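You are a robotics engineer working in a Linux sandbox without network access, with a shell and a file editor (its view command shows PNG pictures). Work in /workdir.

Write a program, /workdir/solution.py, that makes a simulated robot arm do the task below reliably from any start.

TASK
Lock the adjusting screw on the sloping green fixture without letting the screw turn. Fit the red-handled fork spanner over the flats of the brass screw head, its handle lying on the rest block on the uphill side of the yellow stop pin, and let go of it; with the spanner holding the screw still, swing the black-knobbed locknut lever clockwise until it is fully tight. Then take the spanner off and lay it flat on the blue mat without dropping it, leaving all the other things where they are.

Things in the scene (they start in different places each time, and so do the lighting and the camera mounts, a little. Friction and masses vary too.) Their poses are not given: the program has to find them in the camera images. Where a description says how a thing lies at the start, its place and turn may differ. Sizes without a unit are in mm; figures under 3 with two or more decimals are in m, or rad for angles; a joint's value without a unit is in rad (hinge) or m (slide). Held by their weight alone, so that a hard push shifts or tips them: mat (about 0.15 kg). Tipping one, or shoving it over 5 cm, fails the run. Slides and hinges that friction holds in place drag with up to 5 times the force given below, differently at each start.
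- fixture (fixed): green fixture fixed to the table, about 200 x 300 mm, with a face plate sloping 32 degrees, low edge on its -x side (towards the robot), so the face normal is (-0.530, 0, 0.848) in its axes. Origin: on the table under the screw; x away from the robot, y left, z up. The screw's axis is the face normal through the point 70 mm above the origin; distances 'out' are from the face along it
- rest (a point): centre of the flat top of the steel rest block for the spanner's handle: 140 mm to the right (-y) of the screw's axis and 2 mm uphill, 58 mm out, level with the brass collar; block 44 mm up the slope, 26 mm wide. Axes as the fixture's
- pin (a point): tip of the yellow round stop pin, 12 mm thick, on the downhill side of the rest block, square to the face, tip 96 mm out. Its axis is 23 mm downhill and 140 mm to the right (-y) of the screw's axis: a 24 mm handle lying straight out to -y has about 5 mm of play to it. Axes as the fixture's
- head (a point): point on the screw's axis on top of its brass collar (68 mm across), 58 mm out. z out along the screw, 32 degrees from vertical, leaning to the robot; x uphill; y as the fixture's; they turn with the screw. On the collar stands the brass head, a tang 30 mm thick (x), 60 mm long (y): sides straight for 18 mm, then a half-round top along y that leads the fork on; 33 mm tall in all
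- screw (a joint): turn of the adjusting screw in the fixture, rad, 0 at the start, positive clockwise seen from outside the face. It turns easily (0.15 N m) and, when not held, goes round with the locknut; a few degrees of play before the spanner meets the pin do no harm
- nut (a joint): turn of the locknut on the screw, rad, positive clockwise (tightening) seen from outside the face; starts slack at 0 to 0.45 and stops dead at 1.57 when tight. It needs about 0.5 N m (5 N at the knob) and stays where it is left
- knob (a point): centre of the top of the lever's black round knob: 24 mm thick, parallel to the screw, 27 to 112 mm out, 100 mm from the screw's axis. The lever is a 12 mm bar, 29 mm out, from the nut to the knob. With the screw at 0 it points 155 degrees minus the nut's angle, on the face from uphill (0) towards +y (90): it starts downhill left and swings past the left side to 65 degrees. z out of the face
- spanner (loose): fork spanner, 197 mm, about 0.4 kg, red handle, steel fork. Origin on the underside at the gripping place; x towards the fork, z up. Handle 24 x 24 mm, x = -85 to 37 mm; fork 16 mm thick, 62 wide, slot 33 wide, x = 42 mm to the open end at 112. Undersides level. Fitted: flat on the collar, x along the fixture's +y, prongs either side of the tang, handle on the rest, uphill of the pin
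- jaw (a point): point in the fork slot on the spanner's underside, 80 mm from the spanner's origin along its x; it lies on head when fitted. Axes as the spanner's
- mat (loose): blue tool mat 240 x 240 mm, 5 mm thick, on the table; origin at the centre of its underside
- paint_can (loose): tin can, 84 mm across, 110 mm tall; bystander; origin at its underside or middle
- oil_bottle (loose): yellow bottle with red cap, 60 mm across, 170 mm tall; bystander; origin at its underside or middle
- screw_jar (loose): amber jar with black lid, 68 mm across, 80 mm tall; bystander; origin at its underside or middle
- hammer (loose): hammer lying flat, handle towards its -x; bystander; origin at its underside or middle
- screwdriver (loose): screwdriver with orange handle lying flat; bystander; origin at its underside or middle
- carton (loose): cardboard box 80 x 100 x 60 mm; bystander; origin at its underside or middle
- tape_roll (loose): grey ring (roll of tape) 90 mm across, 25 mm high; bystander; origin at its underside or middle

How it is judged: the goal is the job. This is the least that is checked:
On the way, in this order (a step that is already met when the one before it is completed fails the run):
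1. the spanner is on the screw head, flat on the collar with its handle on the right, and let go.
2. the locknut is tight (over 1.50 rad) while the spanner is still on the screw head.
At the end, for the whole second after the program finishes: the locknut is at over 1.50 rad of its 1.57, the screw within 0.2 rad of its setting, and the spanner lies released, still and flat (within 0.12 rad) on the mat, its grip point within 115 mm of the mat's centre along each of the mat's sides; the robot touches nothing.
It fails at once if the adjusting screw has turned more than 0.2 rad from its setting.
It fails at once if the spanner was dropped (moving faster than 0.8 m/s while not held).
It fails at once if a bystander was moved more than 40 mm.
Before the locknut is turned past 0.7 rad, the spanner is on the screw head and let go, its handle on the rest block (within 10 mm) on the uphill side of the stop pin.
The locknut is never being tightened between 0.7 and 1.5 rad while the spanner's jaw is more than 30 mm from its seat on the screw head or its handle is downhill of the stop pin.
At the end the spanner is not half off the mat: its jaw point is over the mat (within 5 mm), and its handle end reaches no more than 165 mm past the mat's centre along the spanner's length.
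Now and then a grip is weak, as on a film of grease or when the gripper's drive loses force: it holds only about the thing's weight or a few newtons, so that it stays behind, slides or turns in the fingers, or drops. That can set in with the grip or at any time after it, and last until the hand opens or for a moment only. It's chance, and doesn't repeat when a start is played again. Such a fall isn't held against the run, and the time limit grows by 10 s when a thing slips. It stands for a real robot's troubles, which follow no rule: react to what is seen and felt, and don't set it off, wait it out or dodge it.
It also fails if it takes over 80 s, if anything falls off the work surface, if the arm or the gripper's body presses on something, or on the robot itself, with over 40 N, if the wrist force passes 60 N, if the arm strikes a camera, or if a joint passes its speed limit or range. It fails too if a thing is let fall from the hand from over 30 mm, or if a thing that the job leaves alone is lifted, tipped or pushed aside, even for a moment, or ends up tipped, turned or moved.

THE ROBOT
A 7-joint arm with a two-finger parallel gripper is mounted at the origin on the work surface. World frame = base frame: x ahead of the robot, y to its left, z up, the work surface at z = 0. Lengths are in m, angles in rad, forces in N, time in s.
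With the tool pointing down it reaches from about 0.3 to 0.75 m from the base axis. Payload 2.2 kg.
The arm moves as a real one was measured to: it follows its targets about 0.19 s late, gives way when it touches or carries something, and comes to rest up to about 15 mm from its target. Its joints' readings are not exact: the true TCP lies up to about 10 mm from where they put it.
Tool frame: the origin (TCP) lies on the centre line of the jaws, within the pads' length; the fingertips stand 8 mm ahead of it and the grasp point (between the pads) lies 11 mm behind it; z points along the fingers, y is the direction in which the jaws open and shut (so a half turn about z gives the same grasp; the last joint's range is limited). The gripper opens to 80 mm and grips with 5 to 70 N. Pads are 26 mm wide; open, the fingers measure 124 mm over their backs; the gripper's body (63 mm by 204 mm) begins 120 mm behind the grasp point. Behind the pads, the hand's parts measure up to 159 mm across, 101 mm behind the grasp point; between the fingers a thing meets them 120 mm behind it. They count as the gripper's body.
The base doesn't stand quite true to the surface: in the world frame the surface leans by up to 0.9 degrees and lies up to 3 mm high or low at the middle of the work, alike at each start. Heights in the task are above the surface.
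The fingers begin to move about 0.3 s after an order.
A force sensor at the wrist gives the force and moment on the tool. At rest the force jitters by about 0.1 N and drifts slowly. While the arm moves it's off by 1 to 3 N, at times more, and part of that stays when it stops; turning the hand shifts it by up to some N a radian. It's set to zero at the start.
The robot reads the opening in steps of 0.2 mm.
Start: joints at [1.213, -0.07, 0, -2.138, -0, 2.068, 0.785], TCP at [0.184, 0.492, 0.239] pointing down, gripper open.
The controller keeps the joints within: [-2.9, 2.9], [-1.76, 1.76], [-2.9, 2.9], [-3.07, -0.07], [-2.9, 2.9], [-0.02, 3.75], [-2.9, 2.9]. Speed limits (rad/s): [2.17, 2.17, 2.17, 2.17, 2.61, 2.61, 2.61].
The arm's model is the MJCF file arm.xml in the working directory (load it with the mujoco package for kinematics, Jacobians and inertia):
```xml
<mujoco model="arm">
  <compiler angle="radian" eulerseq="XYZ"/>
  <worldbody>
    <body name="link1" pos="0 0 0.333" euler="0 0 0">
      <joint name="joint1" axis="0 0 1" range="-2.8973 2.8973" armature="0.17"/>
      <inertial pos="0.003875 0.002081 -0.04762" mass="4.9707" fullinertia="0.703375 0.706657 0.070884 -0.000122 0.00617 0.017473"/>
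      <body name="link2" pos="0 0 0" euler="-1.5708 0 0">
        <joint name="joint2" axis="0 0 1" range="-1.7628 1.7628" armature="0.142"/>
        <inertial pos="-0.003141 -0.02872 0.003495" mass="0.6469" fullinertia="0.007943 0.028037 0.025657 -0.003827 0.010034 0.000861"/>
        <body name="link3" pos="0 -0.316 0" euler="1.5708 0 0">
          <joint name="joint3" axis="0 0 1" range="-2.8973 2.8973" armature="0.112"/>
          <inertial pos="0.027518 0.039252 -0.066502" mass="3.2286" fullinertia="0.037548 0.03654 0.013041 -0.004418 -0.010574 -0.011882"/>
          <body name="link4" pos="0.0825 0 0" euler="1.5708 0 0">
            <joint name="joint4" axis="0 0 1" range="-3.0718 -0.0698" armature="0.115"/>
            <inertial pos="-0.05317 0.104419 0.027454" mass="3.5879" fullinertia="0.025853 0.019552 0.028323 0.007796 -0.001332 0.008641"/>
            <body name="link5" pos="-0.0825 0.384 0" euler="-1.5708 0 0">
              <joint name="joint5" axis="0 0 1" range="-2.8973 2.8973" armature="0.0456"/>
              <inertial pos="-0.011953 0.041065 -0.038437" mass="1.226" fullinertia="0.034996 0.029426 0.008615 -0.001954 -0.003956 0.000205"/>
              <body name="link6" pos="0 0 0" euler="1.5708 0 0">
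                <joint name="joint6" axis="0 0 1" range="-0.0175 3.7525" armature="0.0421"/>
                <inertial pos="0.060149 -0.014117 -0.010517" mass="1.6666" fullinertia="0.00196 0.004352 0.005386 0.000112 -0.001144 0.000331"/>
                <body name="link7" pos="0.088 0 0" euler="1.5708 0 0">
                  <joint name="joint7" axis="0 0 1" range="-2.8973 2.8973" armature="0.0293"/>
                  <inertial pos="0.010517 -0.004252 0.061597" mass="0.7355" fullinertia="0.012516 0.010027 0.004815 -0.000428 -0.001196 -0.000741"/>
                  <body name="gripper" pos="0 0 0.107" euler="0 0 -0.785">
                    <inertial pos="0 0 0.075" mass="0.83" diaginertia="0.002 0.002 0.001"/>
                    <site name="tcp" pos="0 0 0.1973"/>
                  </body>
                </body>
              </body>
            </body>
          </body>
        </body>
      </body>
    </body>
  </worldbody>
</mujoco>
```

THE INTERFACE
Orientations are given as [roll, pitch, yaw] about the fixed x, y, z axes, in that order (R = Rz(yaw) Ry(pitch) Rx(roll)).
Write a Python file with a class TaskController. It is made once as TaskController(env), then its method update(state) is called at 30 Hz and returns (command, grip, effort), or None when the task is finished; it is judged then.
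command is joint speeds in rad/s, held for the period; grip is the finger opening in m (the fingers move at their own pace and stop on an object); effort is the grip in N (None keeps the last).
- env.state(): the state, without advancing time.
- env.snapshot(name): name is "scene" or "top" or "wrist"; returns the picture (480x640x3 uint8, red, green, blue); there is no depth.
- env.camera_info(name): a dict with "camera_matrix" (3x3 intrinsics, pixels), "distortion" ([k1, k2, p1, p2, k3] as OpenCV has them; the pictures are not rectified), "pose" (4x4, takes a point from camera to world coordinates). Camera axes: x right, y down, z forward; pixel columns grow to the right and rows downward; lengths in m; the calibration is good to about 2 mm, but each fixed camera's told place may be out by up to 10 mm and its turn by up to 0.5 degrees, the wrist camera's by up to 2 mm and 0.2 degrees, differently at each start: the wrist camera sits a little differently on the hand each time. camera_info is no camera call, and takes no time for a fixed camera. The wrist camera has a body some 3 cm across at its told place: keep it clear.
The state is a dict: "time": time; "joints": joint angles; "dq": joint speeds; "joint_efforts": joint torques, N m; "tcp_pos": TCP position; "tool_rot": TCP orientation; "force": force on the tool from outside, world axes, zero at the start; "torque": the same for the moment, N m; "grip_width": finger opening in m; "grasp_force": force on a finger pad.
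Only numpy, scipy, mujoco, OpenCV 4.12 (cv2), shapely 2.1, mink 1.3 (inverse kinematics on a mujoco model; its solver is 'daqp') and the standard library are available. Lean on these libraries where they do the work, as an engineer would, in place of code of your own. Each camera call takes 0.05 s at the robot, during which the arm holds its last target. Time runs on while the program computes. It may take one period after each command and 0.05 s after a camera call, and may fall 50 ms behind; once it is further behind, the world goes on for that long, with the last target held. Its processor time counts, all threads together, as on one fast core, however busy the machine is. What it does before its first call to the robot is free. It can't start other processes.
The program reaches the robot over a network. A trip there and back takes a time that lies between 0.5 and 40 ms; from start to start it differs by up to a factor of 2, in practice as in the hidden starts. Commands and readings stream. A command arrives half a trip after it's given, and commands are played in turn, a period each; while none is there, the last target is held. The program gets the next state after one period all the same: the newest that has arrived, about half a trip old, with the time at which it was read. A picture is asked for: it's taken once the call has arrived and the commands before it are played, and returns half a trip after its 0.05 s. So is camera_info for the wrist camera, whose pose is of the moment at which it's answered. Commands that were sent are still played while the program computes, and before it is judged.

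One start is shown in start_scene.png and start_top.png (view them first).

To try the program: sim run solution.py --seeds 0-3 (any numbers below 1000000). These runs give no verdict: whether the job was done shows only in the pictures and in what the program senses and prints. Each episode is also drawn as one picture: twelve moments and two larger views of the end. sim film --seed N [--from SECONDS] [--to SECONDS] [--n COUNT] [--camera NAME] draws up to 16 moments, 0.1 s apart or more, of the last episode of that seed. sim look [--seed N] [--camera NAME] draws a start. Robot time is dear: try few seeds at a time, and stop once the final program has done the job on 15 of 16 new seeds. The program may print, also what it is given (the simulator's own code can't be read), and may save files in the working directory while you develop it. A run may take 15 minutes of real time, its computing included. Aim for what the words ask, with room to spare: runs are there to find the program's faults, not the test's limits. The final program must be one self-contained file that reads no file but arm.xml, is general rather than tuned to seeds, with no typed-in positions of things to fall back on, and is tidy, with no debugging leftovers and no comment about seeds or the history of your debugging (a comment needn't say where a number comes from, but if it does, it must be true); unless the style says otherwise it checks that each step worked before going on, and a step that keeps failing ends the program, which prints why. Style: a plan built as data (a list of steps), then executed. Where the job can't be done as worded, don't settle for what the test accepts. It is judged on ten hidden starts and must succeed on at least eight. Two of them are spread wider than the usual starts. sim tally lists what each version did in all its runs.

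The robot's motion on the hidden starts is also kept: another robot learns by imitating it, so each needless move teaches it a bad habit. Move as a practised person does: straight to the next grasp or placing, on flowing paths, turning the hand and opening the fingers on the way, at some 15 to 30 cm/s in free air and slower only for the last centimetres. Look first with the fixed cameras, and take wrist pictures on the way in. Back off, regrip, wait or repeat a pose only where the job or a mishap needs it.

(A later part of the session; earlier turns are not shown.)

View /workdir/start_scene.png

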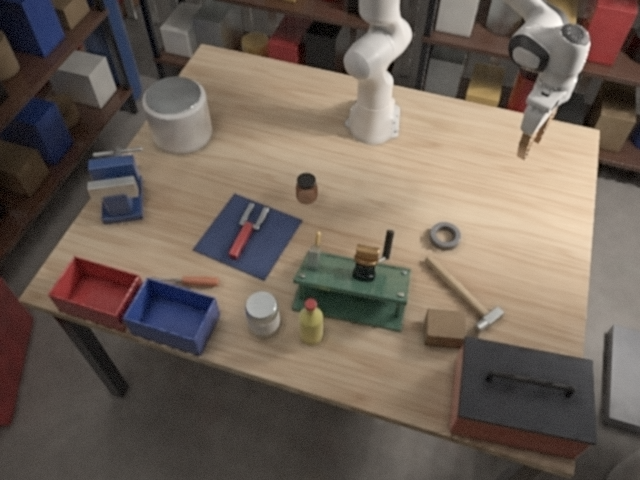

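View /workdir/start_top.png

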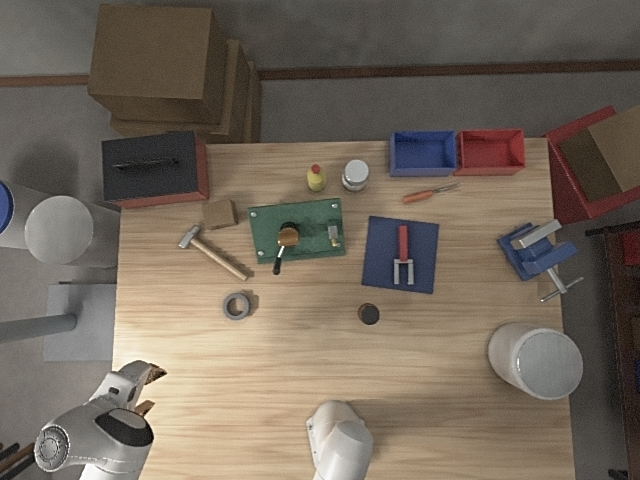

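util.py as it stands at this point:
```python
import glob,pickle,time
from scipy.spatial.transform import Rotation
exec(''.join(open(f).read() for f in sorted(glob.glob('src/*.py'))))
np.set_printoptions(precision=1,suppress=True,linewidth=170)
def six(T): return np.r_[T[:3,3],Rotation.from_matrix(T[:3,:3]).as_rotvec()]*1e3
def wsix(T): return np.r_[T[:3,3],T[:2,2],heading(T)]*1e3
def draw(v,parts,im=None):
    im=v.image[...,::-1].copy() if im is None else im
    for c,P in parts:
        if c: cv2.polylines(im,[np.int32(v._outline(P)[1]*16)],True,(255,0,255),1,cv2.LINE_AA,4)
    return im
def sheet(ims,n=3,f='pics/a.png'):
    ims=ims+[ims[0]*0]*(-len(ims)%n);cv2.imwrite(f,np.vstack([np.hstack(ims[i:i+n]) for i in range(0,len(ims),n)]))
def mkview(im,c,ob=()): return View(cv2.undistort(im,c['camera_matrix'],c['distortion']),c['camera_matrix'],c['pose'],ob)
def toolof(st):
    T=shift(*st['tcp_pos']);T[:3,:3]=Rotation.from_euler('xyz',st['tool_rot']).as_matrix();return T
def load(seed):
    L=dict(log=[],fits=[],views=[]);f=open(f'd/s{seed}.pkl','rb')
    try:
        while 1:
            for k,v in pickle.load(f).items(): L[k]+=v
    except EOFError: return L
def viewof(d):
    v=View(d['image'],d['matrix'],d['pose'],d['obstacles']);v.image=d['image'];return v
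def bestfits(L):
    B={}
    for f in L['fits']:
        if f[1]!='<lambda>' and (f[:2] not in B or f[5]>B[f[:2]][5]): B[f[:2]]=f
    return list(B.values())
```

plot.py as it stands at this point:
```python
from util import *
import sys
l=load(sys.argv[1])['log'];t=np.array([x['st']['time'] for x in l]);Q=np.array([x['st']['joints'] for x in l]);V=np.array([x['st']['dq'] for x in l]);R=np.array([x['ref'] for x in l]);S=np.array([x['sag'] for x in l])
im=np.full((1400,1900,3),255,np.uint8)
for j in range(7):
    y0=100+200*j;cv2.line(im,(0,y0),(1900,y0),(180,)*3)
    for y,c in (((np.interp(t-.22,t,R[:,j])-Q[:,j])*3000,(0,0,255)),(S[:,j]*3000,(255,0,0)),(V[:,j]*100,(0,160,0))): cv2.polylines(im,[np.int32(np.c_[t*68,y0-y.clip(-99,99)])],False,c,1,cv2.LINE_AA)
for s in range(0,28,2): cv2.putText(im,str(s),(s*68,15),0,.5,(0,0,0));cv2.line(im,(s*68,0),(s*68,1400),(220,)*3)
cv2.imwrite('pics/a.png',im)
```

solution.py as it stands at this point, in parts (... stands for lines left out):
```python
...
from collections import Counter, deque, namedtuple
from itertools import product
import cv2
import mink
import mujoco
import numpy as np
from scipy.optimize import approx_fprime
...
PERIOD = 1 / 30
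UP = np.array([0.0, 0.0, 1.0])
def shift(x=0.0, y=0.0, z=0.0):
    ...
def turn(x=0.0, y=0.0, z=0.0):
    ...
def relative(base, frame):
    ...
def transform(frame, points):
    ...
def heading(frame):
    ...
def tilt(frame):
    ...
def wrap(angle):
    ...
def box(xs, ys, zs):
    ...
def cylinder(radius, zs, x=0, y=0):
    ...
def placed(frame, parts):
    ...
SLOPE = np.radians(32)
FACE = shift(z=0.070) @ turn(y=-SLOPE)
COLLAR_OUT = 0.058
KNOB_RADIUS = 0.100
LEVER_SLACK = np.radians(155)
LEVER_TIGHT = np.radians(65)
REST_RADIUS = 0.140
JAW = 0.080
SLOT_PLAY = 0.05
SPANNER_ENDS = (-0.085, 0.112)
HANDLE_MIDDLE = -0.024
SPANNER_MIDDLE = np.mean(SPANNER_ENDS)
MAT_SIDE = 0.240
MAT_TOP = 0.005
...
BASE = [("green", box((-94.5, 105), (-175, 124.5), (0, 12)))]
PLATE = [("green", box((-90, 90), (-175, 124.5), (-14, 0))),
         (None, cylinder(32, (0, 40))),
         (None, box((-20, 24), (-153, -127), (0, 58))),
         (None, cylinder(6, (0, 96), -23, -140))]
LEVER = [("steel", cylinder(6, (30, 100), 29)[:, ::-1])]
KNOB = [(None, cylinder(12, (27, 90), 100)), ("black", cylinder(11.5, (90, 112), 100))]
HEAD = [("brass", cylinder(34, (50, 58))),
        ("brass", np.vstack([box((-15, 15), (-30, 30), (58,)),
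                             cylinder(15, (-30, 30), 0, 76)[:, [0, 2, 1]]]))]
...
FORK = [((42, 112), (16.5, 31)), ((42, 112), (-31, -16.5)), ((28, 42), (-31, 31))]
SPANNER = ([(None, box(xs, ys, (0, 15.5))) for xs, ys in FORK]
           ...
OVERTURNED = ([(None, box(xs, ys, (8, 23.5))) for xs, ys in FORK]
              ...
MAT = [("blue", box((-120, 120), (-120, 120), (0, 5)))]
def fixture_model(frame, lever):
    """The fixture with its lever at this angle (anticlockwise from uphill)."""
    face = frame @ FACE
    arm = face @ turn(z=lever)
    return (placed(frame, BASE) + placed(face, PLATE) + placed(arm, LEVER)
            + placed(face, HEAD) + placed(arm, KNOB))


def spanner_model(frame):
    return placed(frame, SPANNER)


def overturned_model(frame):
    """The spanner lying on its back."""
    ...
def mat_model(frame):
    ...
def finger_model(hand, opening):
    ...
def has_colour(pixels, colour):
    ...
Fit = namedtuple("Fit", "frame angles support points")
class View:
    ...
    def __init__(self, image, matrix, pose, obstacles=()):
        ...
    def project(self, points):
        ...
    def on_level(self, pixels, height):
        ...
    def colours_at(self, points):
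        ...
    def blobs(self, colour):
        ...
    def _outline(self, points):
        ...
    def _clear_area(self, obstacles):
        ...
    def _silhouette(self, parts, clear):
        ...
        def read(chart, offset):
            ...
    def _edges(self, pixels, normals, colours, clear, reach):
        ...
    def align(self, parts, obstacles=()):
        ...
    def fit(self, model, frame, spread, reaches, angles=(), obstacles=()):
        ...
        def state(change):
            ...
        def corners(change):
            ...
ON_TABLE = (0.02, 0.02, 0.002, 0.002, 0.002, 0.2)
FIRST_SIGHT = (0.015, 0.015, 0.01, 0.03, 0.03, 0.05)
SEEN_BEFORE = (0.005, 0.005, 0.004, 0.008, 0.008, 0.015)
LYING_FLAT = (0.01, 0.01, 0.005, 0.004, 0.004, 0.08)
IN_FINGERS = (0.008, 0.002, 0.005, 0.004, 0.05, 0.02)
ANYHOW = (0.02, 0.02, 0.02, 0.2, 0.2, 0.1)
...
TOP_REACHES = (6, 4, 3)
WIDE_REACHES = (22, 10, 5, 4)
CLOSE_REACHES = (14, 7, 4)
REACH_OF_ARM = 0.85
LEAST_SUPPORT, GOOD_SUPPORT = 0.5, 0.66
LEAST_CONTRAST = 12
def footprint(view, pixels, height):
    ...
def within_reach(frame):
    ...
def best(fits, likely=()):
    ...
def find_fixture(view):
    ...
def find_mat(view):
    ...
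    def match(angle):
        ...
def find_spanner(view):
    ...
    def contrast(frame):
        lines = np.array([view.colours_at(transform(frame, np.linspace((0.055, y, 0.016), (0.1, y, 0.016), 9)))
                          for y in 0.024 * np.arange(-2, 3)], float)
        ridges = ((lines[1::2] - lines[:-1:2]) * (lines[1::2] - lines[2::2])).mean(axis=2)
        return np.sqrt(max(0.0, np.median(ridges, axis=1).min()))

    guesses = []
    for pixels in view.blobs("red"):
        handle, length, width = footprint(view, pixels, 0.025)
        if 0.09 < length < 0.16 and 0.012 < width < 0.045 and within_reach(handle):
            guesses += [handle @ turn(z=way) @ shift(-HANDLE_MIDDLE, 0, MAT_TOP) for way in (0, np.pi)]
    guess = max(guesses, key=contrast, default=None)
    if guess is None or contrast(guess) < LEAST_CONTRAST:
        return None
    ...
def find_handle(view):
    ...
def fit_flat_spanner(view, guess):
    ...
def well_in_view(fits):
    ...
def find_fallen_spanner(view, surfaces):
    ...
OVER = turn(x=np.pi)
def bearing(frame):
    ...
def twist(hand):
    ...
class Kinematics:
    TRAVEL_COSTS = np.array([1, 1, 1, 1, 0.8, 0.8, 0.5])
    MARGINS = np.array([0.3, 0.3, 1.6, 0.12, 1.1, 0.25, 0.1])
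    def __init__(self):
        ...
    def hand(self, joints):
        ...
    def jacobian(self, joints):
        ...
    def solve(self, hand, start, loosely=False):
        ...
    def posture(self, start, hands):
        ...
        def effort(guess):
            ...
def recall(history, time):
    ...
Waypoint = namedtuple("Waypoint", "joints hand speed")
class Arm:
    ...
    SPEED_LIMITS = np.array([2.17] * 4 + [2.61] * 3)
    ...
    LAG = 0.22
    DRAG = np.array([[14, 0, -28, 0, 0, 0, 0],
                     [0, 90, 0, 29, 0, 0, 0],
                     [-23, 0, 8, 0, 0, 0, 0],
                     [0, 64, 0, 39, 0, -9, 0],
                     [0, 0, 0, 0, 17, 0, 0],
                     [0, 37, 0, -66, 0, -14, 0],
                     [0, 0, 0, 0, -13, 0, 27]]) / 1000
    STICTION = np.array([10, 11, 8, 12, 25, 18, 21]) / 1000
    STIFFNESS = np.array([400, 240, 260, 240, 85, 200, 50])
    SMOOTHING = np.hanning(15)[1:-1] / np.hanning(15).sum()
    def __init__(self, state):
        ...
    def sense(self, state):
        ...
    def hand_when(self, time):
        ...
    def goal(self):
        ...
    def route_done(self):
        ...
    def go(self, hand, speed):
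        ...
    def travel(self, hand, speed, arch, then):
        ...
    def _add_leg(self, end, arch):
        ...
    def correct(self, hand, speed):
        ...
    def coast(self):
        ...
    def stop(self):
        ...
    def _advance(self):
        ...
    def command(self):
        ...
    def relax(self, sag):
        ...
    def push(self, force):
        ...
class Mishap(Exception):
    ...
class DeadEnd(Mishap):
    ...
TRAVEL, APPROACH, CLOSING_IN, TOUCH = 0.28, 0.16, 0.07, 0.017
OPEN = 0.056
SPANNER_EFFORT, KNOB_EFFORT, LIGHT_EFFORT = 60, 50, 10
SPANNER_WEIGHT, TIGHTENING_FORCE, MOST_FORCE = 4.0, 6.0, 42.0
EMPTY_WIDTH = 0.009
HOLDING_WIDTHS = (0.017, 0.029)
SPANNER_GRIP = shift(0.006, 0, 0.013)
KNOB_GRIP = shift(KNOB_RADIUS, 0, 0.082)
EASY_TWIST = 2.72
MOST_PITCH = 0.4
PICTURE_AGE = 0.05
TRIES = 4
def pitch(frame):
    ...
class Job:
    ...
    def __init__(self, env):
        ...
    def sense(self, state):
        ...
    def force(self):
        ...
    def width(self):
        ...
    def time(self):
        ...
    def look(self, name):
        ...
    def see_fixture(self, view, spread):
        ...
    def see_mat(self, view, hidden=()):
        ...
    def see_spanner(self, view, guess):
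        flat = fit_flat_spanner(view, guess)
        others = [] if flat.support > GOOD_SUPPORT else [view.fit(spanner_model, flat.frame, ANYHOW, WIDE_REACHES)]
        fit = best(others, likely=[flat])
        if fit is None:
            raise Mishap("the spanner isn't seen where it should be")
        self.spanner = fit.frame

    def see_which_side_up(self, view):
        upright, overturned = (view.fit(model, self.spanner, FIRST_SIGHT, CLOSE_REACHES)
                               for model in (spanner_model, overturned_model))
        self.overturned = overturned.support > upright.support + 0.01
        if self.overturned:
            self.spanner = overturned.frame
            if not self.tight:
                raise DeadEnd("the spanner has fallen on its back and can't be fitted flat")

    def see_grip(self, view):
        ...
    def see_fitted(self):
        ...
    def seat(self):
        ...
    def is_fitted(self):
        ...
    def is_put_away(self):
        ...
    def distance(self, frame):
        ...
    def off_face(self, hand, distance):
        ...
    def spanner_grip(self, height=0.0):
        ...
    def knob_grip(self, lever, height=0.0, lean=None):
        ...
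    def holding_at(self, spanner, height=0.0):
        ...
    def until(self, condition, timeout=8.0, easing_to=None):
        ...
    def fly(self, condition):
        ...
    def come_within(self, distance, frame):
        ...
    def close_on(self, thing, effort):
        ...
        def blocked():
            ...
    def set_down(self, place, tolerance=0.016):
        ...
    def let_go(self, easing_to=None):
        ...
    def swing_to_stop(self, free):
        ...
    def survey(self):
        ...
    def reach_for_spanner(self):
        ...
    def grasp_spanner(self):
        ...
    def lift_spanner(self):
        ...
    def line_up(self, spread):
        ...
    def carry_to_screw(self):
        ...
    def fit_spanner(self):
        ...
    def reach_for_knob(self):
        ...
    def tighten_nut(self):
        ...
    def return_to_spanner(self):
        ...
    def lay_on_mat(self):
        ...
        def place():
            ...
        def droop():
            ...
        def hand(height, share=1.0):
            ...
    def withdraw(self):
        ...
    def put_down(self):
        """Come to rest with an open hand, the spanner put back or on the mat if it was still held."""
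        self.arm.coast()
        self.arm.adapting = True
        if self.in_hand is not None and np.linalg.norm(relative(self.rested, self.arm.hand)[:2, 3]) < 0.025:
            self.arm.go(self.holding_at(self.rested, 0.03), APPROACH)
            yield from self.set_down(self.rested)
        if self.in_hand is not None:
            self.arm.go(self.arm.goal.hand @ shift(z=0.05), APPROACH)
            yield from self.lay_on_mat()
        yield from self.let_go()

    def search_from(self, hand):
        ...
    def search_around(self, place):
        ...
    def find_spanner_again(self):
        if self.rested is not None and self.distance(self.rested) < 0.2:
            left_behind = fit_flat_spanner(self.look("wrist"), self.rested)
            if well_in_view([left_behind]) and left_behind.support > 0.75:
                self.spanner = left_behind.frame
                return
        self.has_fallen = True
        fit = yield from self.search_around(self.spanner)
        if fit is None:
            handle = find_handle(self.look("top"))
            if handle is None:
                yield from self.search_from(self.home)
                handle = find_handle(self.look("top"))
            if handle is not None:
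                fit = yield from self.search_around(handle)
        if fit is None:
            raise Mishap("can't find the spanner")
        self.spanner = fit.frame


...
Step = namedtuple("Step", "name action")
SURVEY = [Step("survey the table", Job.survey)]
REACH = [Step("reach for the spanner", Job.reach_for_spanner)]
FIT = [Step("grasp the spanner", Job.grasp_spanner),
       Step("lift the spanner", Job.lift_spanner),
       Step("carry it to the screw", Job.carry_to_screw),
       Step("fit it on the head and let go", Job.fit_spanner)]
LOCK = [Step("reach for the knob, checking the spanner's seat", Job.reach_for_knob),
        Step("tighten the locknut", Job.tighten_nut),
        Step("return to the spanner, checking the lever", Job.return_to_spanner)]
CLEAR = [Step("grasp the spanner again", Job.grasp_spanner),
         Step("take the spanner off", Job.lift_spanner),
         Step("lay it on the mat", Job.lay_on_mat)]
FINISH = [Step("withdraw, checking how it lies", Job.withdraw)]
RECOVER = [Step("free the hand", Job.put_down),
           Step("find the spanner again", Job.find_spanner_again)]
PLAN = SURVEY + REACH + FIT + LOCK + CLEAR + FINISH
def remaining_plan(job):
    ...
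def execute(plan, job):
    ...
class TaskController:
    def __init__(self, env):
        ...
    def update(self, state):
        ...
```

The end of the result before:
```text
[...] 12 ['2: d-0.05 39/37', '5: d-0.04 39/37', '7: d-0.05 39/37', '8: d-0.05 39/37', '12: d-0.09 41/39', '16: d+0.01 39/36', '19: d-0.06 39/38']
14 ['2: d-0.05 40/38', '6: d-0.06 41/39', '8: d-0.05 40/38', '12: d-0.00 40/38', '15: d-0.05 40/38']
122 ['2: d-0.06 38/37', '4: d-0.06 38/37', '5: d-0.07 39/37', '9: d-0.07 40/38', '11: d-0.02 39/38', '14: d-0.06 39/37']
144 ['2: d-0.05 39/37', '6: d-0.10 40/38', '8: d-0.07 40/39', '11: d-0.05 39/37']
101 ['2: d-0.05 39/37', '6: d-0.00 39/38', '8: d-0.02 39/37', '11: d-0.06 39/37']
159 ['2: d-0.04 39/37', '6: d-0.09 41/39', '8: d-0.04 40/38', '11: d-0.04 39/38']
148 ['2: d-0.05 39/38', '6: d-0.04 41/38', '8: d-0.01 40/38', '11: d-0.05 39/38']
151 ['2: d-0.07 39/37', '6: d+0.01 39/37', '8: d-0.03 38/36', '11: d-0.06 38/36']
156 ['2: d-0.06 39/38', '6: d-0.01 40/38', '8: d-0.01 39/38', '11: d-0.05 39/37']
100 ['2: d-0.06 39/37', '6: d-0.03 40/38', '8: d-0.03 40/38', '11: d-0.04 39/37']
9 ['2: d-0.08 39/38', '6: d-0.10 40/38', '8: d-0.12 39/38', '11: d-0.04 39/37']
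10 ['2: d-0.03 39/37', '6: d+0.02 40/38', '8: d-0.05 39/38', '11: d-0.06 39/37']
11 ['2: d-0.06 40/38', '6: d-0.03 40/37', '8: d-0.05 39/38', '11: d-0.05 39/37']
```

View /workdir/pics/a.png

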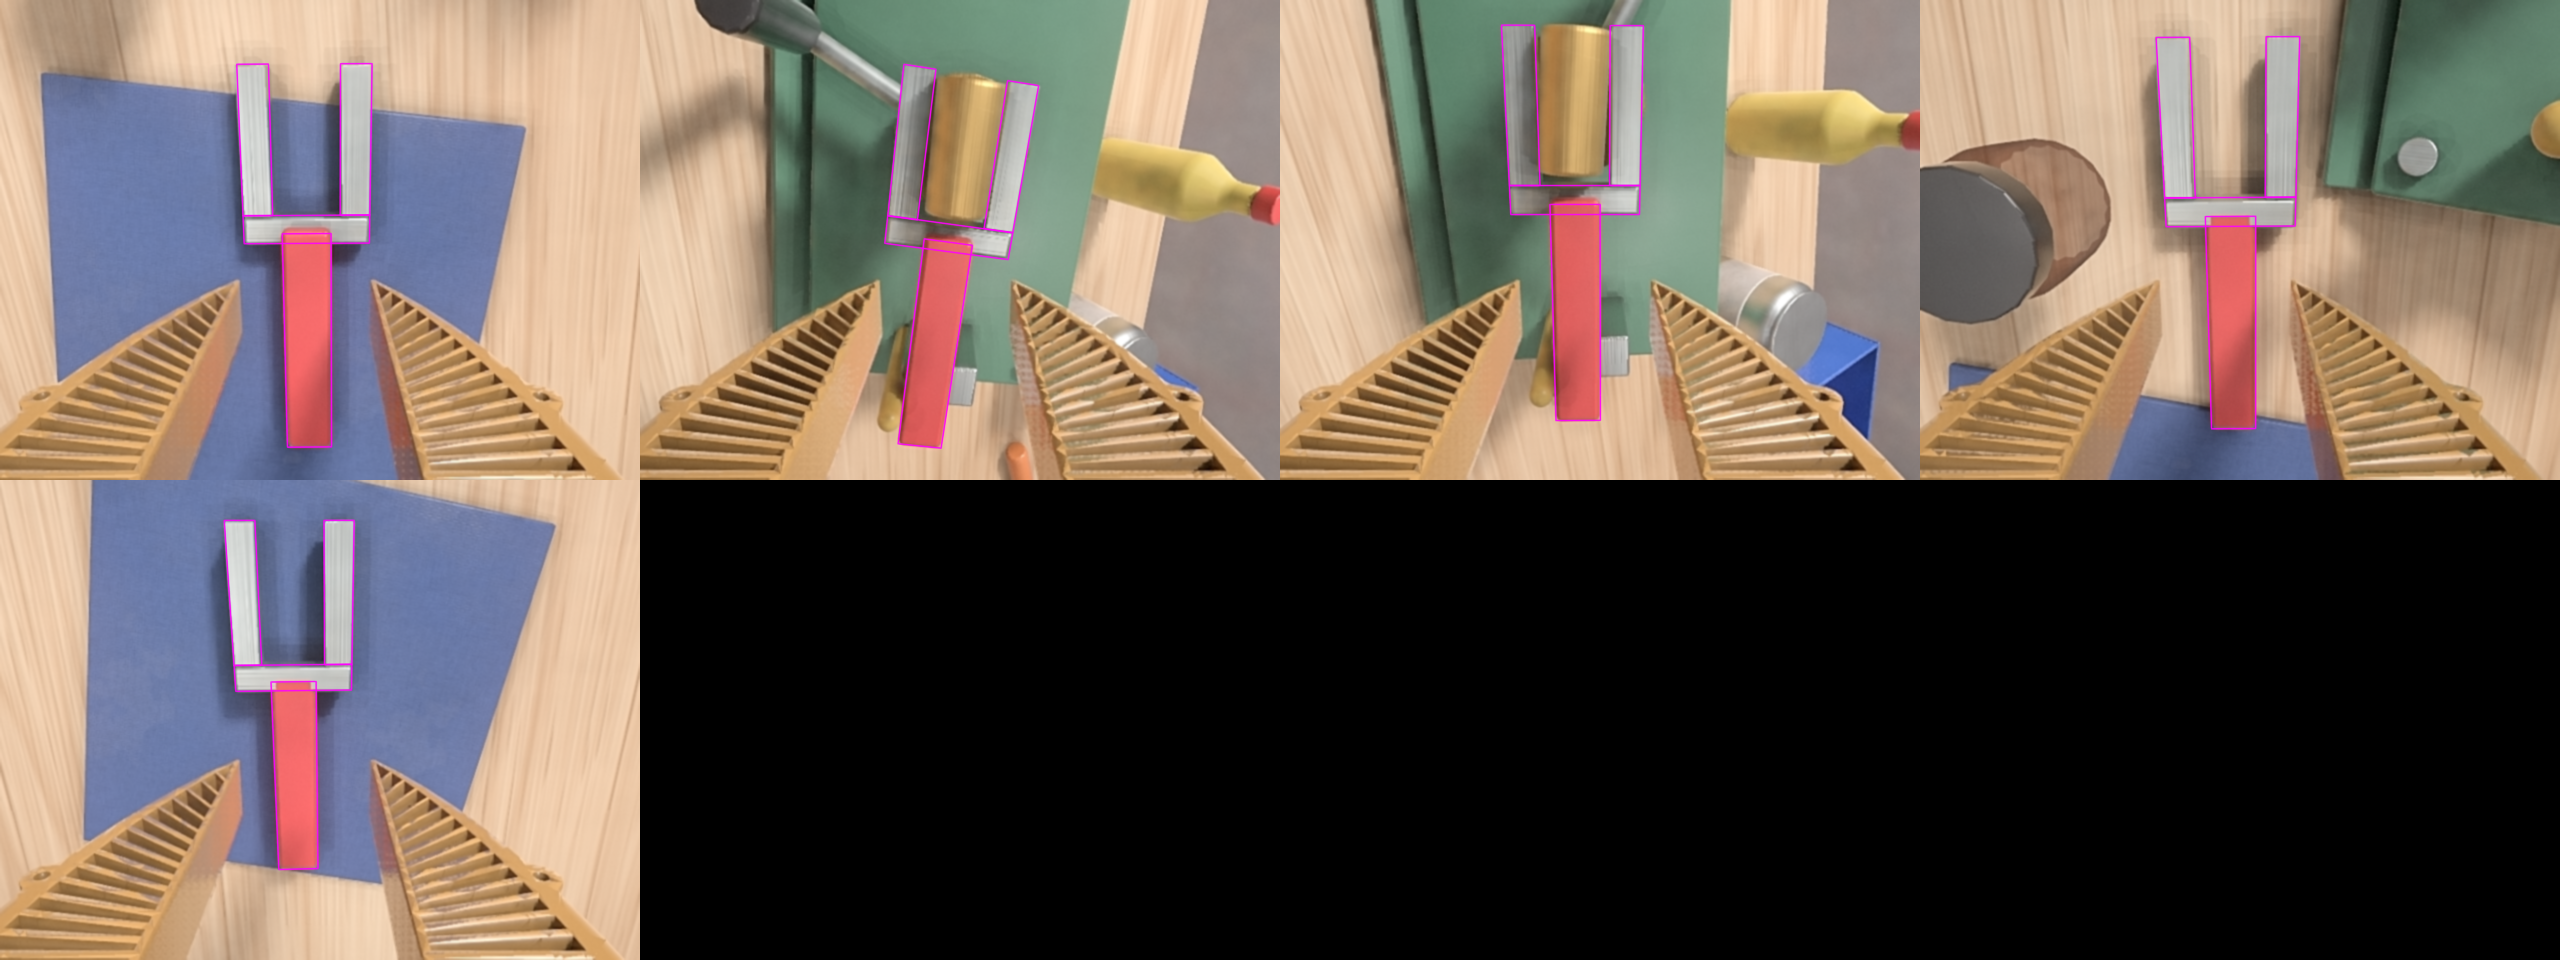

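```bash
cd /workdir && python - <<'E'
def rep(p,*prs):
    s=open(p).read()
    for a,b in prs:
        assert s.count(a)==1,a
        s=s.replace(a,b)
    open(p,'w').write(s)
rep('src/4_job.py',
('''    def see_which_side_up(self, view):
''','''    def see_which_side_up(self, view):
        """On its back the spanner has its fork level with the handle, whose tip is then hidden."""
'''),
('''        self.overturned = overturned.support > upright.support + 0.01
''','''        tip = view.colours_at(transform(overturned.frame, np.array([(0.0345, 0, 0.024)])))
        self.overturned = overturned.support > upright.support + 0.01 and not has_colour(tip, "red").any()
'''),
('left_behind.support > 0.75','left_behind.support > GOOD_SUPPORT'),
('''            yield from self.lay_on_mat()
        yield from self.let_go()
''','''            yield from self.lay_on_mat()
        yield from self.let_go()
        yield from self.until(lambda: self.width > OPEN - 0.005, 1.0)
'''))
E
cat src/*.py > solution.py; md5sum solution.py; python - <<'E'
from util import *
for s in ('13','10','12','151'):
    L=load(s);o=[]
    for f in bestfits(L):
        d=L['views'][f[0]]
        if f[1]!='spanner_model' or d['held'] or d['name']!='wrist': continue
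        if not -.09<relative(d['pose']@np.linalg.inv(d['mount']),f[3])[2,3]<-.04: continue
        j=Job.__new__(Job);j.spanner=f[3];j.tight=True;j.see_which_side_up(viewof(d));o.append(int(j.overturned))
    print(s,o)
E
sim run solution.py --seeds 2000-2003 | tee -a final.log
```

```text
138e6a907aa5152f5b911e7129e3be0b  solution.py
13 [0, 0, 0, 1, 1]
10 [0, 0, 0, 0]
12 [0, 0, 0, 0, 0, 0, 0]
151 [0, 0, 0, 0]
seed 2000: ran (26.83 s, 0.22 s of it while the program computed)
  peaks (forces smoothed over 0.04 s; joint_speed as a share of its limit): {'wrist_N': 16.72, 'joint_speed': 0.59}
  printed:
    The locknut is tight and the spanner lies on the mat.
seed 2001: ran (26.63 s, 0.07 s of it while the program computed)
  peaks (forces smoothed over 0.04 s; joint_speed as a share of its limit): {'wrist_N': 17.36, 'joint_speed': 0.7}
  printed:
    The locknut is tight and the spanner lies on the mat.
seed 2002: ran (27.3 s, 0.07 s of it while the program computed)
  peaks (forces smoothed over 0.04 s; joint_speed as a share of its limit): {'wrist_N': 16.53, 'joint_speed': 0.47}
  printed:
    The locknut is tight and the spanner lies on the mat.
seed 2003: ran (28.12 s, 0.23 s of it while the program computed)
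  peaks (forces smoothed over 0.04 s; joint_speed as a share of its limit): {'wrist_N': 15.83, 'joint_speed': 0.7}
  printed:
    The locknut is tight and the spanner lies on the mat.
seed 2000 drawn, picture: /workdir/pics/film_38_2000.png
seed 2001 drawn, picture: /workdir/pics/film_38_2001.png
seed 2002 drawn, picture: /workdir/pics/film_38_2002.png
seed 2003 drawn, picture: /workdir/pics/film_38_2003.png
4 run
```

```bash
cd /workdir && sim run solution.py --seeds 2004-2007 | tee -a final.log | grep -v -e drawn -e printed: | sed 's/peaks (.*limit)//'
cat > ends.py <<'E'
import sys,glob,cv2,numpy as np
ims=[cv2.imread(sorted(glob.glob(f'pics/film_*_{s}.png'))[-1])[675:] for s in sys.argv[1:]]
cv2.imwrite('pics/a.png',cv2.resize(np.vstack([np.hstack(ims[i:i+2]) for i in range(0,len(ims),2)]),None,fx=.85,fy=.85,interpolation=cv2.INTER_AREA))
E
python ends.py 200{0..7}
```

View /workdir/pics/a.png

```text
seed 2004: ran (30.95 s, 0.07 s of it while the program computed)
  : {'wrist_N': 18.54, 'joint_speed': 0.66}
    20.6 s, take the spanner off: the spanner slides in the fingers
    20.6 s, free the hand: the spanner slipped out of the fingers
    The locknut is tight and the spanner lies on the mat.
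seed 2005: ran (27.63 s, 0.07 s of it while the program computed)
  : {'wrist_N': 16.29, 'joint_speed': 0.69}
    The locknut is tight and the spanner lies on the mat.
seed 2006: ran (26.2 s, 0.07 s of it while the program computed)
  : {'wrist_N': 16.24, 'joint_speed': 0.58}
    The locknut is tight and the spanner lies on the mat.
seed 2007: ran (26.75 s, 0.07 s of it while the program computed)
  : {'wrist_N': 16.97, 'joint_speed': 0.55}
    The locknut is tight and the spanner lies on the mat.
4 run
```

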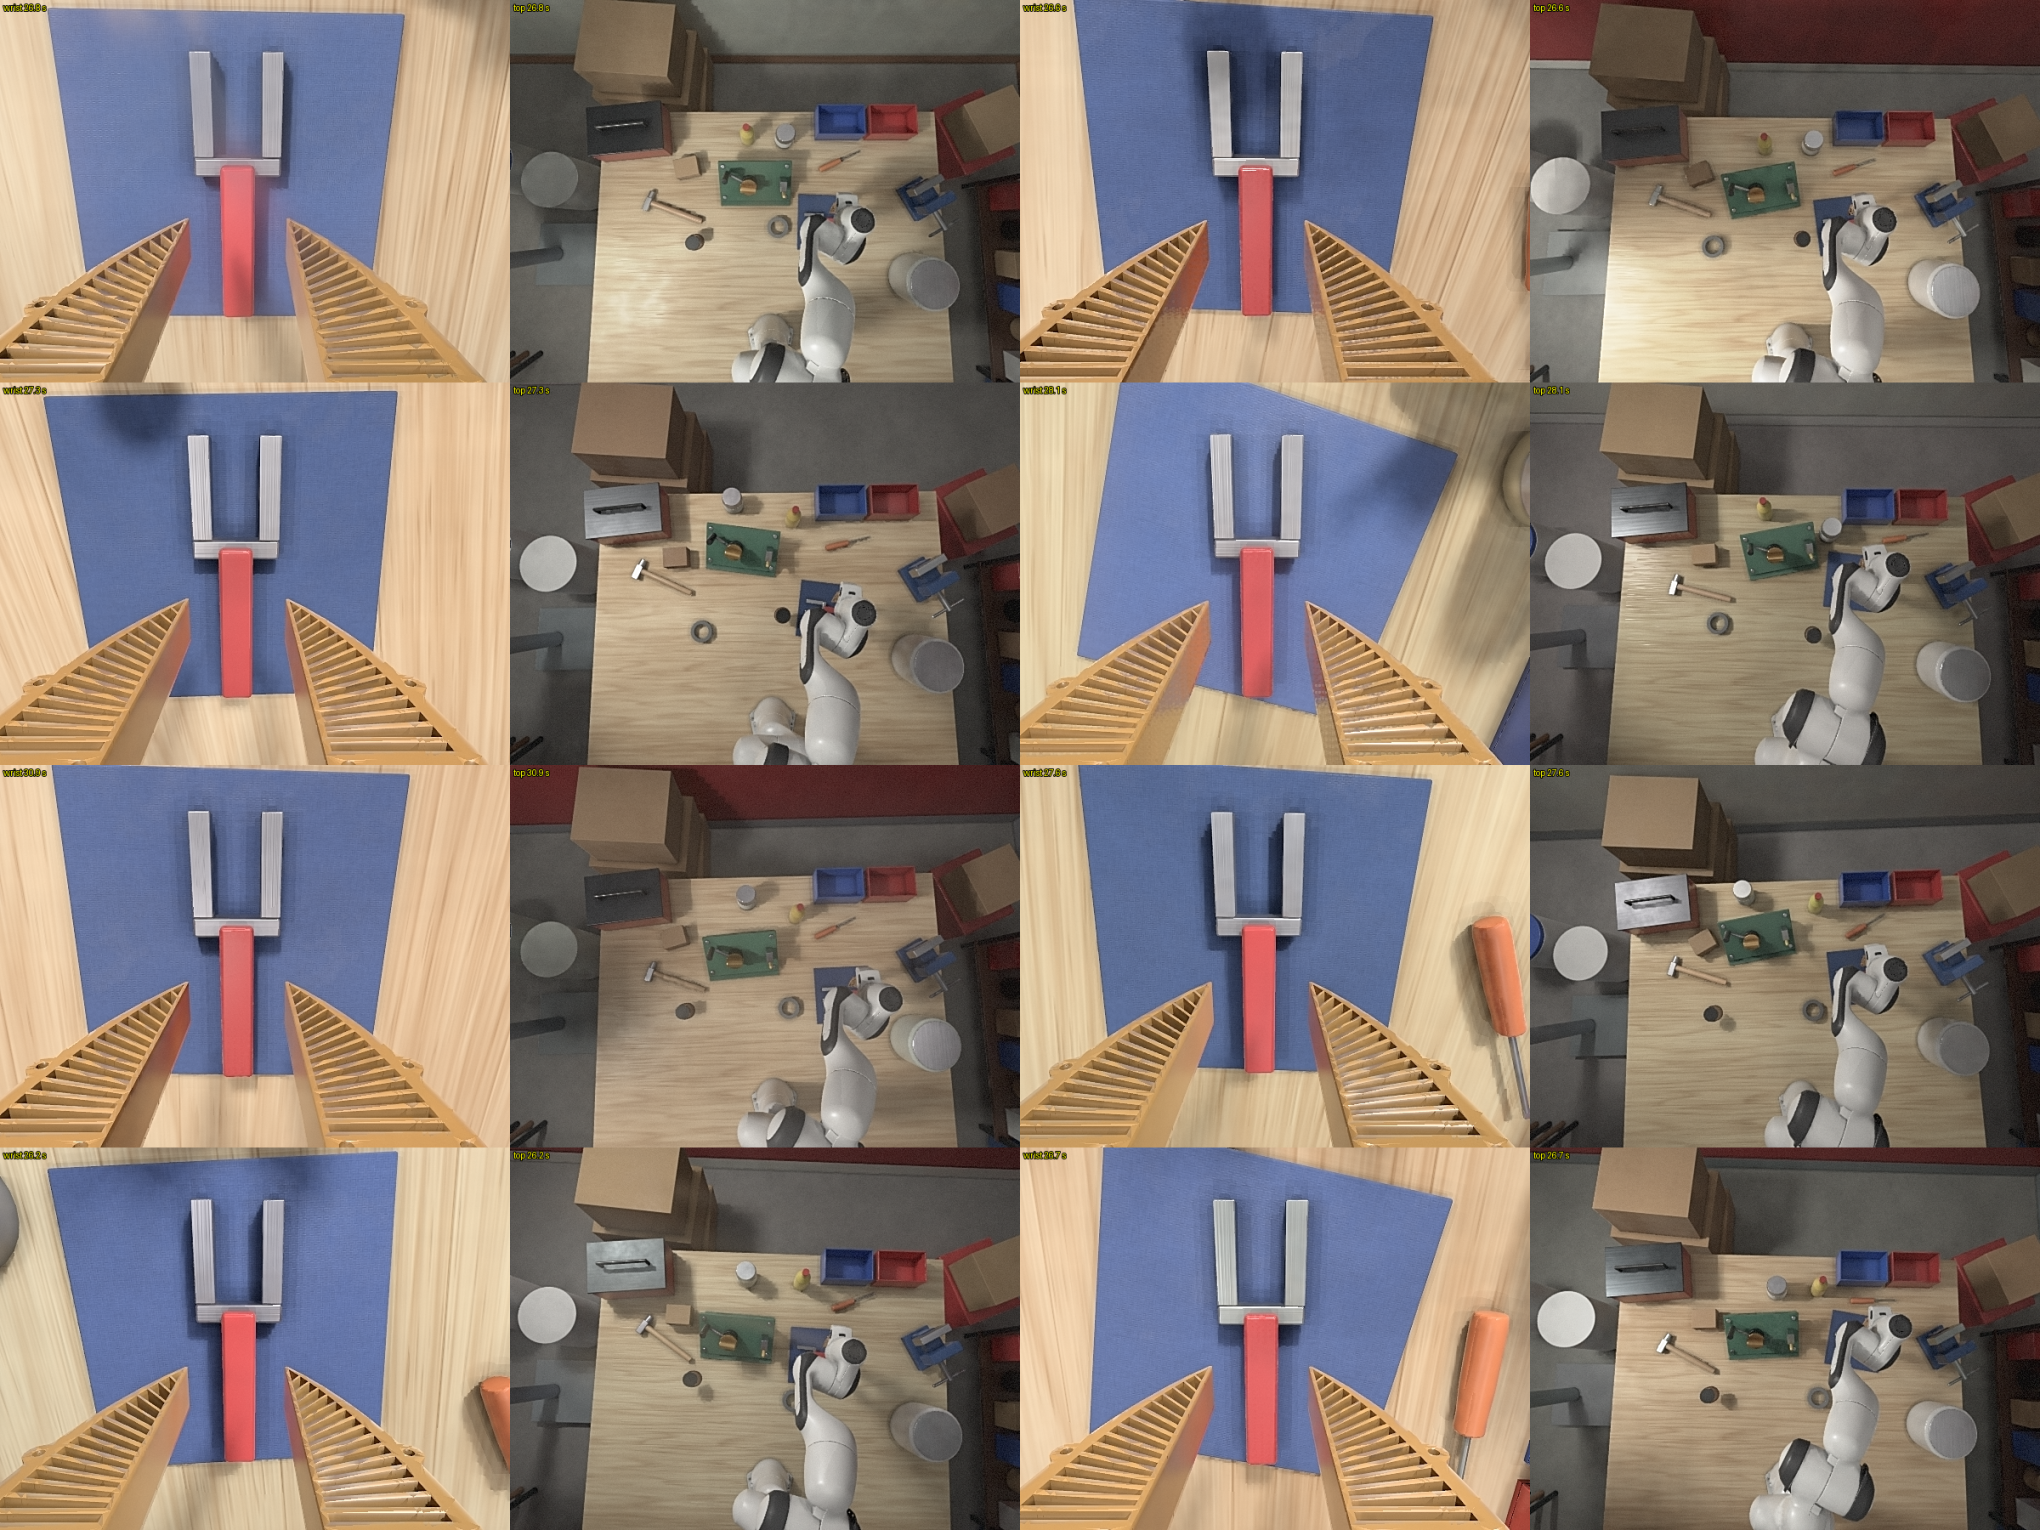

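```bash
cd /workdir && cp $(sim film --seed 2004 --from 19.6 --to 25.1 --n 12 --camera wrist | awk '{print $2}') pics/b.png; sim run solution.py --seeds 2008-2011 | tee -a final.log | grep -v -e drawn -e printed: | sed 's/peaks (.*limit)//'
```

View /workdir/pics/b.png

```text
seed 2008: ran (27.1 s, 0.07 s of it while the program computed)
  : {'wrist_N': 16.26, 'joint_speed': 0.52}
    The locknut is tight and the spanner lies on the mat.
seed 2009: ran (27.84 s, 0.07 s of it while the program computed)
  : {'wrist_N': 13.76, 'joint_speed': 0.55}
    The locknut is tight and the spanner lies on the mat.
seed 2010: ran (26.93 s, 0.07 s of it while the program computed)
  : {'wrist_N': 14.62, 'joint_speed': 0.5}
    The locknut is tight and the spanner lies on the mat.
seed 2011: ran (27.52 s, 0.07 s of it while the program computed)
  : {'wrist_N': 21.21, 'joint_speed': 0.71}
    The locknut is tight and the spanner lies on the mat.
4 run
```

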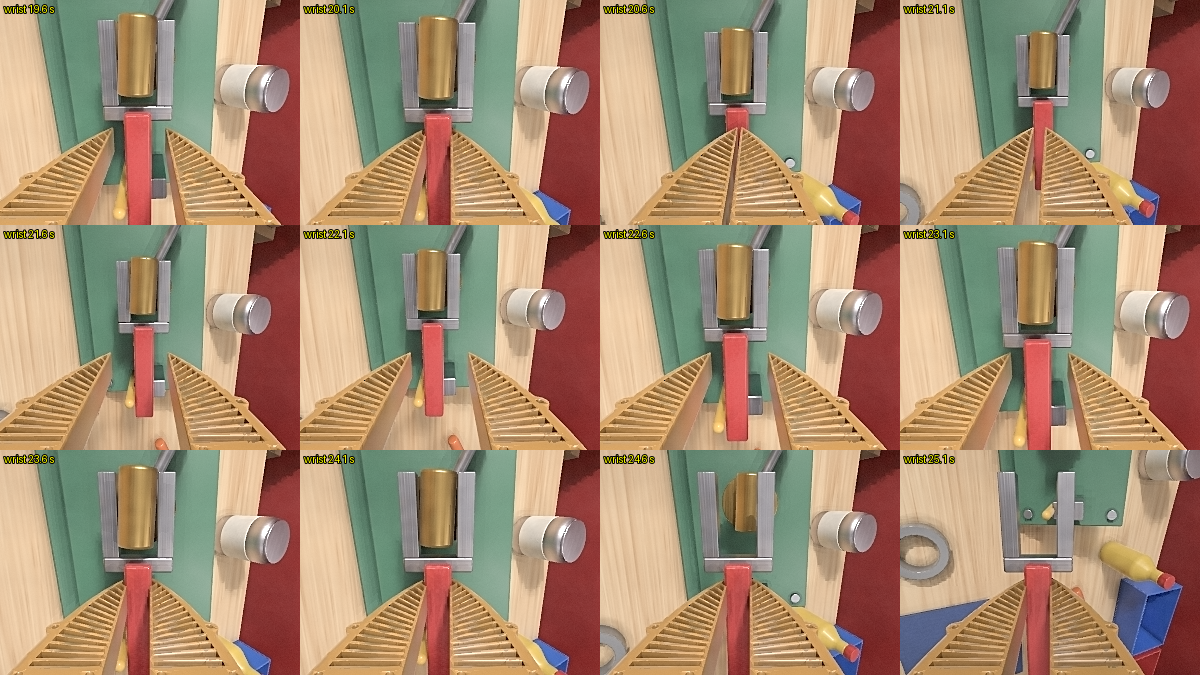

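```bash
cd /workdir && sim run solution.py --seeds 2012-2015 | tee -a final.log | grep -v -e drawn -e printed: | sed 's/peaks (.*limit)//'; python ends.py 20{08..15}; md5sum solution.py; sim tally | tail -30
```

View /workdir/pics/a.png

```text
seed 2012: ran (26.86 s, 0.07 s of it while the program computed)
  : {'wrist_N': 13.62, 'joint_speed': 0.7}
    The locknut is tight and the spanner lies on the mat.
seed 2013: ran (28.09 s, 0.07 s of it while the program computed)
  : {'wrist_N': 10.21, 'joint_speed': 0.7}
    The locknut is tight and the spanner lies on the mat.
seed 2014: ran (28.05 s, 0.07 s of it while the program computed)
  : {'wrist_N': 15.64, 'joint_speed': 0.62}
    The locknut is tight and the spanner lies on the mat.
seed 2015: ran (27.57 s, 0.07 s of it while the program computed)
  : {'wrist_N': 22.01, 'joint_speed': 0.62}
    The locknut is tight and the spanner lies on the mat.
4 run
138e6a907aa5152f5b911e7129e3be0b  solution.py
versions 1-4: 14 runs
version 5, dev.py: 4 runs, on seeds 5-8; peak wrist force 25 N, highest fall 6 mm, largest shift of a thing to be left alone 0 mm
version 6, dev.py: 4 runs, on seeds 6,9-11; peak wrist force 16 N, highest fall 0 mm, largest shift of a thing to be left alone 0 mm
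version 7, dev.py: 1 runs, on seeds 12; peak wrist force 26 N, highest fall 77 mm, largest shift of a thing to be left alone 0 mm
version 8, dev.py: 1 runs, on seeds 13; peak wrist force 13 N, highest fall 67 mm, largest shift of a thing to be left alone 0 mm
version 9, dev.py: 4 runs, on seeds 101,144,148,159; peak wrist force 19 N, highest fall 0 mm, largest shift of a thing to be left alone 0 mm
version 10, dev.py: 1 runs, on seeds 151; peak wrist force 18 N, highest fall 0 mm, largest shift of a thing to be left alone 0 mm
version 11, dev.py: 1 runs, on seeds 156; peak wrist force 14 N, highest fall 0 mm, largest shift of a thing to be left alone 0 mm
version 12, dev.py: 1 runs, on seeds 103; peak wrist force 18 N, highest fall 1 mm, largest shift of a thing to be left alone 0 mm
version 13, dev.py: 1 runs, on seeds 100; peak wrist force 29 N, highest fall 0 mm, largest shift of a thing to be left alone 0 mm
version 14, dev.py: 1 runs, on seeds 122; peak wrist force 14 N, highest fall 0 mm, largest shift of a thing to be left alone 0 mm
version 15, dev.py: 1 runs, on seeds 14; peak wrist force 22 N, highest fall 0 mm, largest shift of a thing to be left alone 0 mm
version 16, solution.py as it stands: 16 runs, on seeds 2000-2015; peak wrist force 22 N, highest fall 1 mm, largest shift of a thing to be left alone 0 mm
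```

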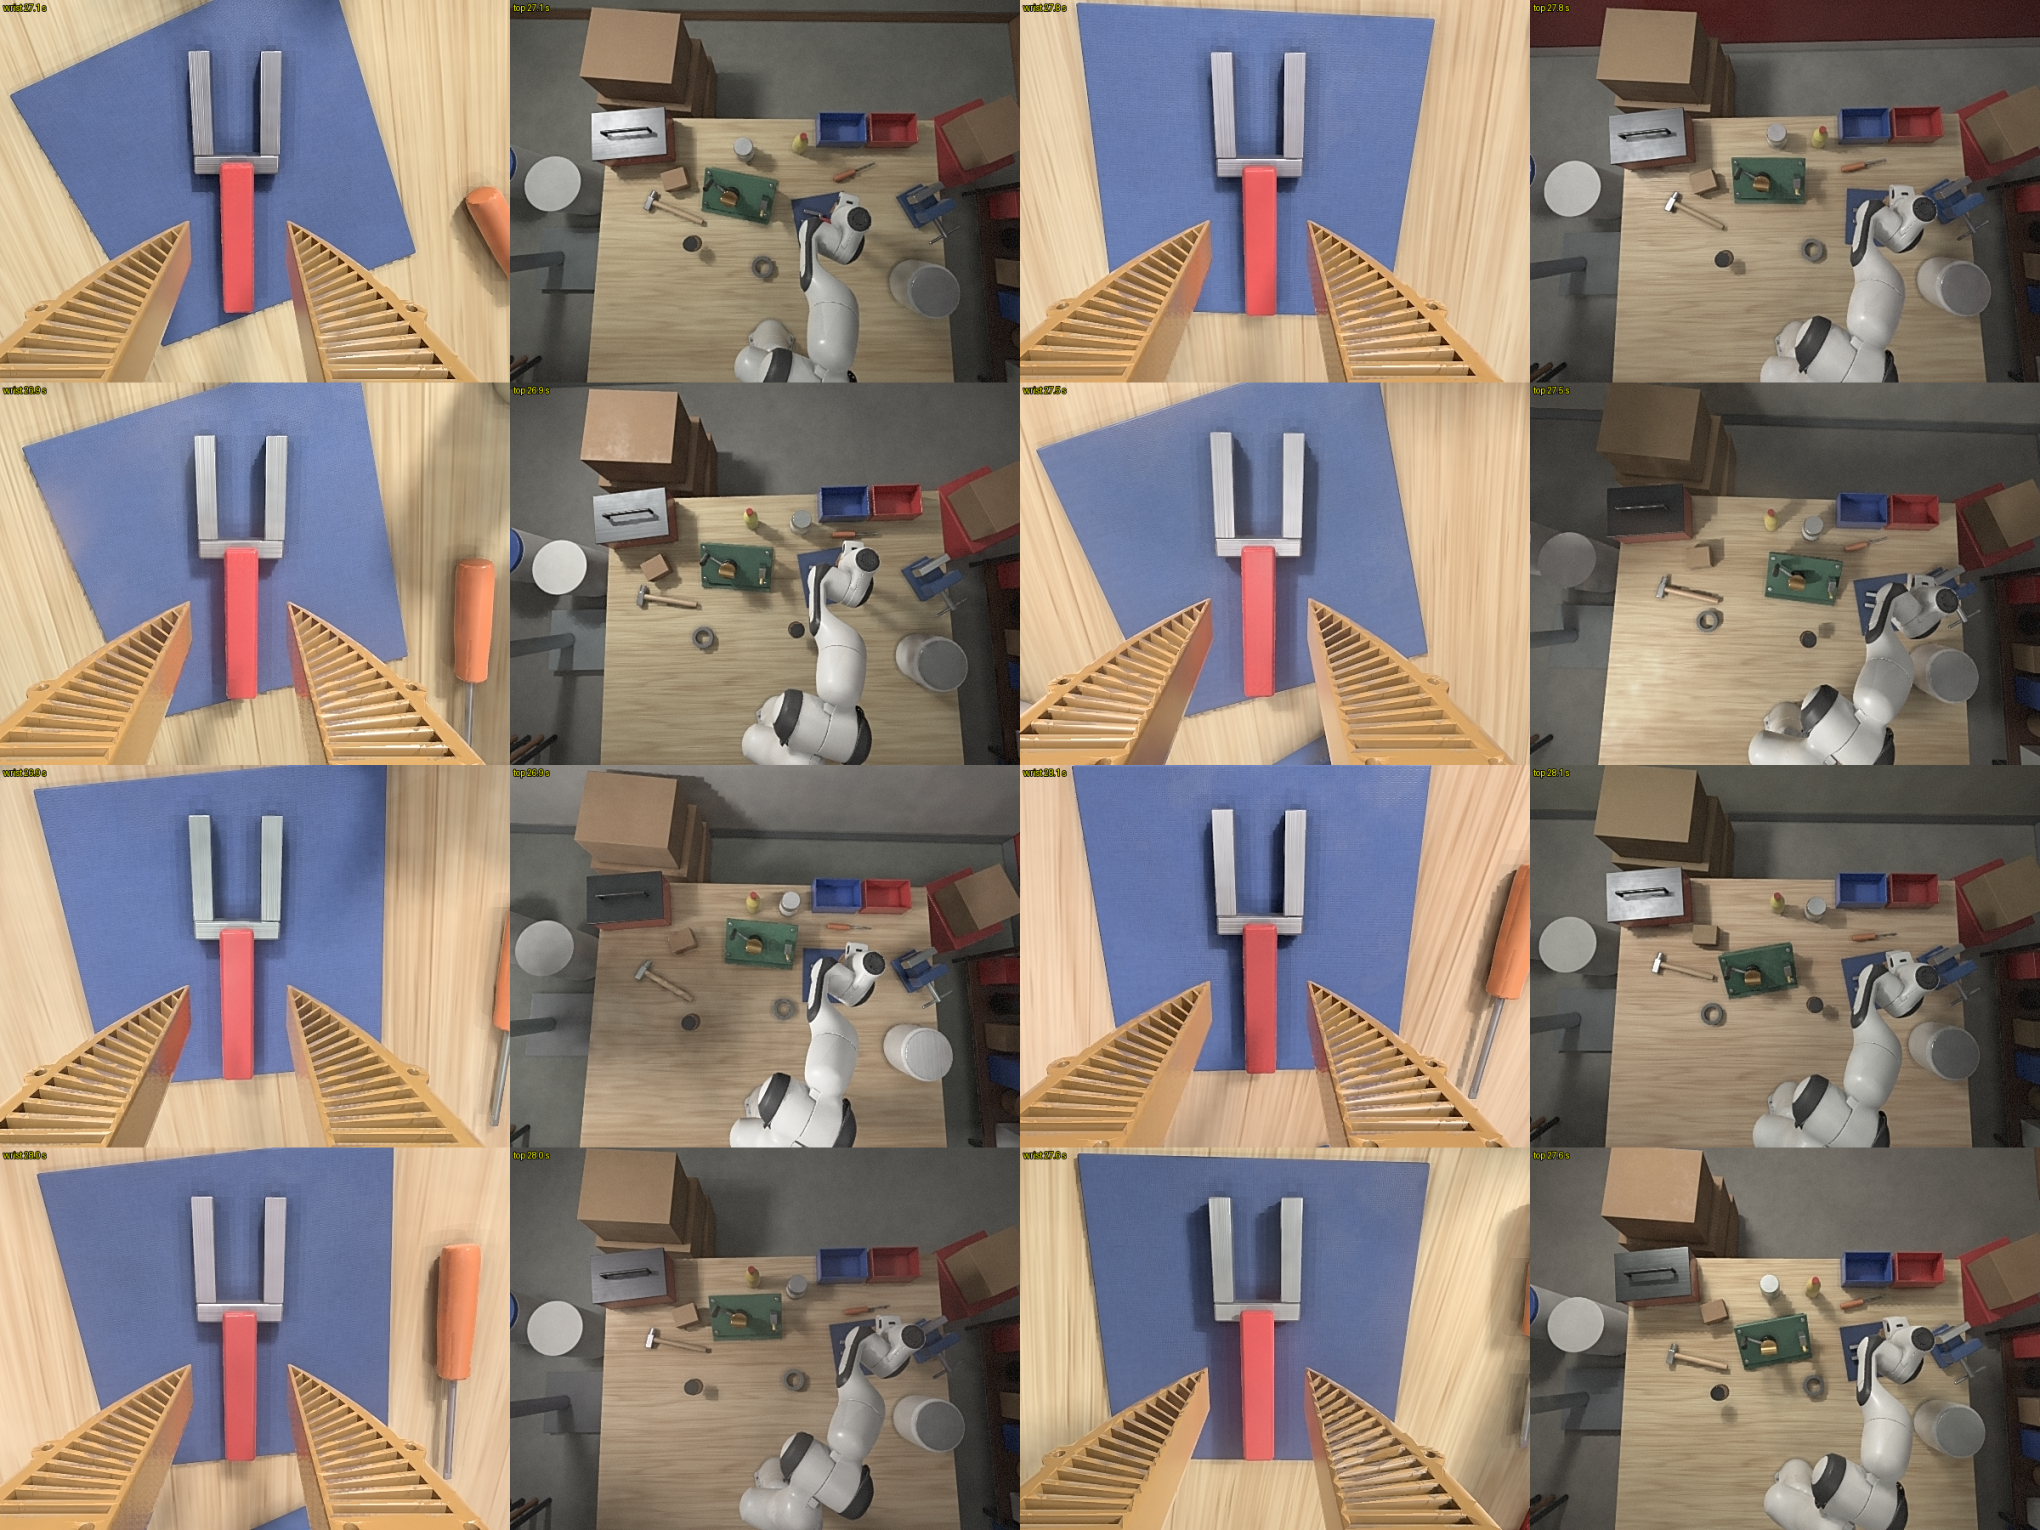

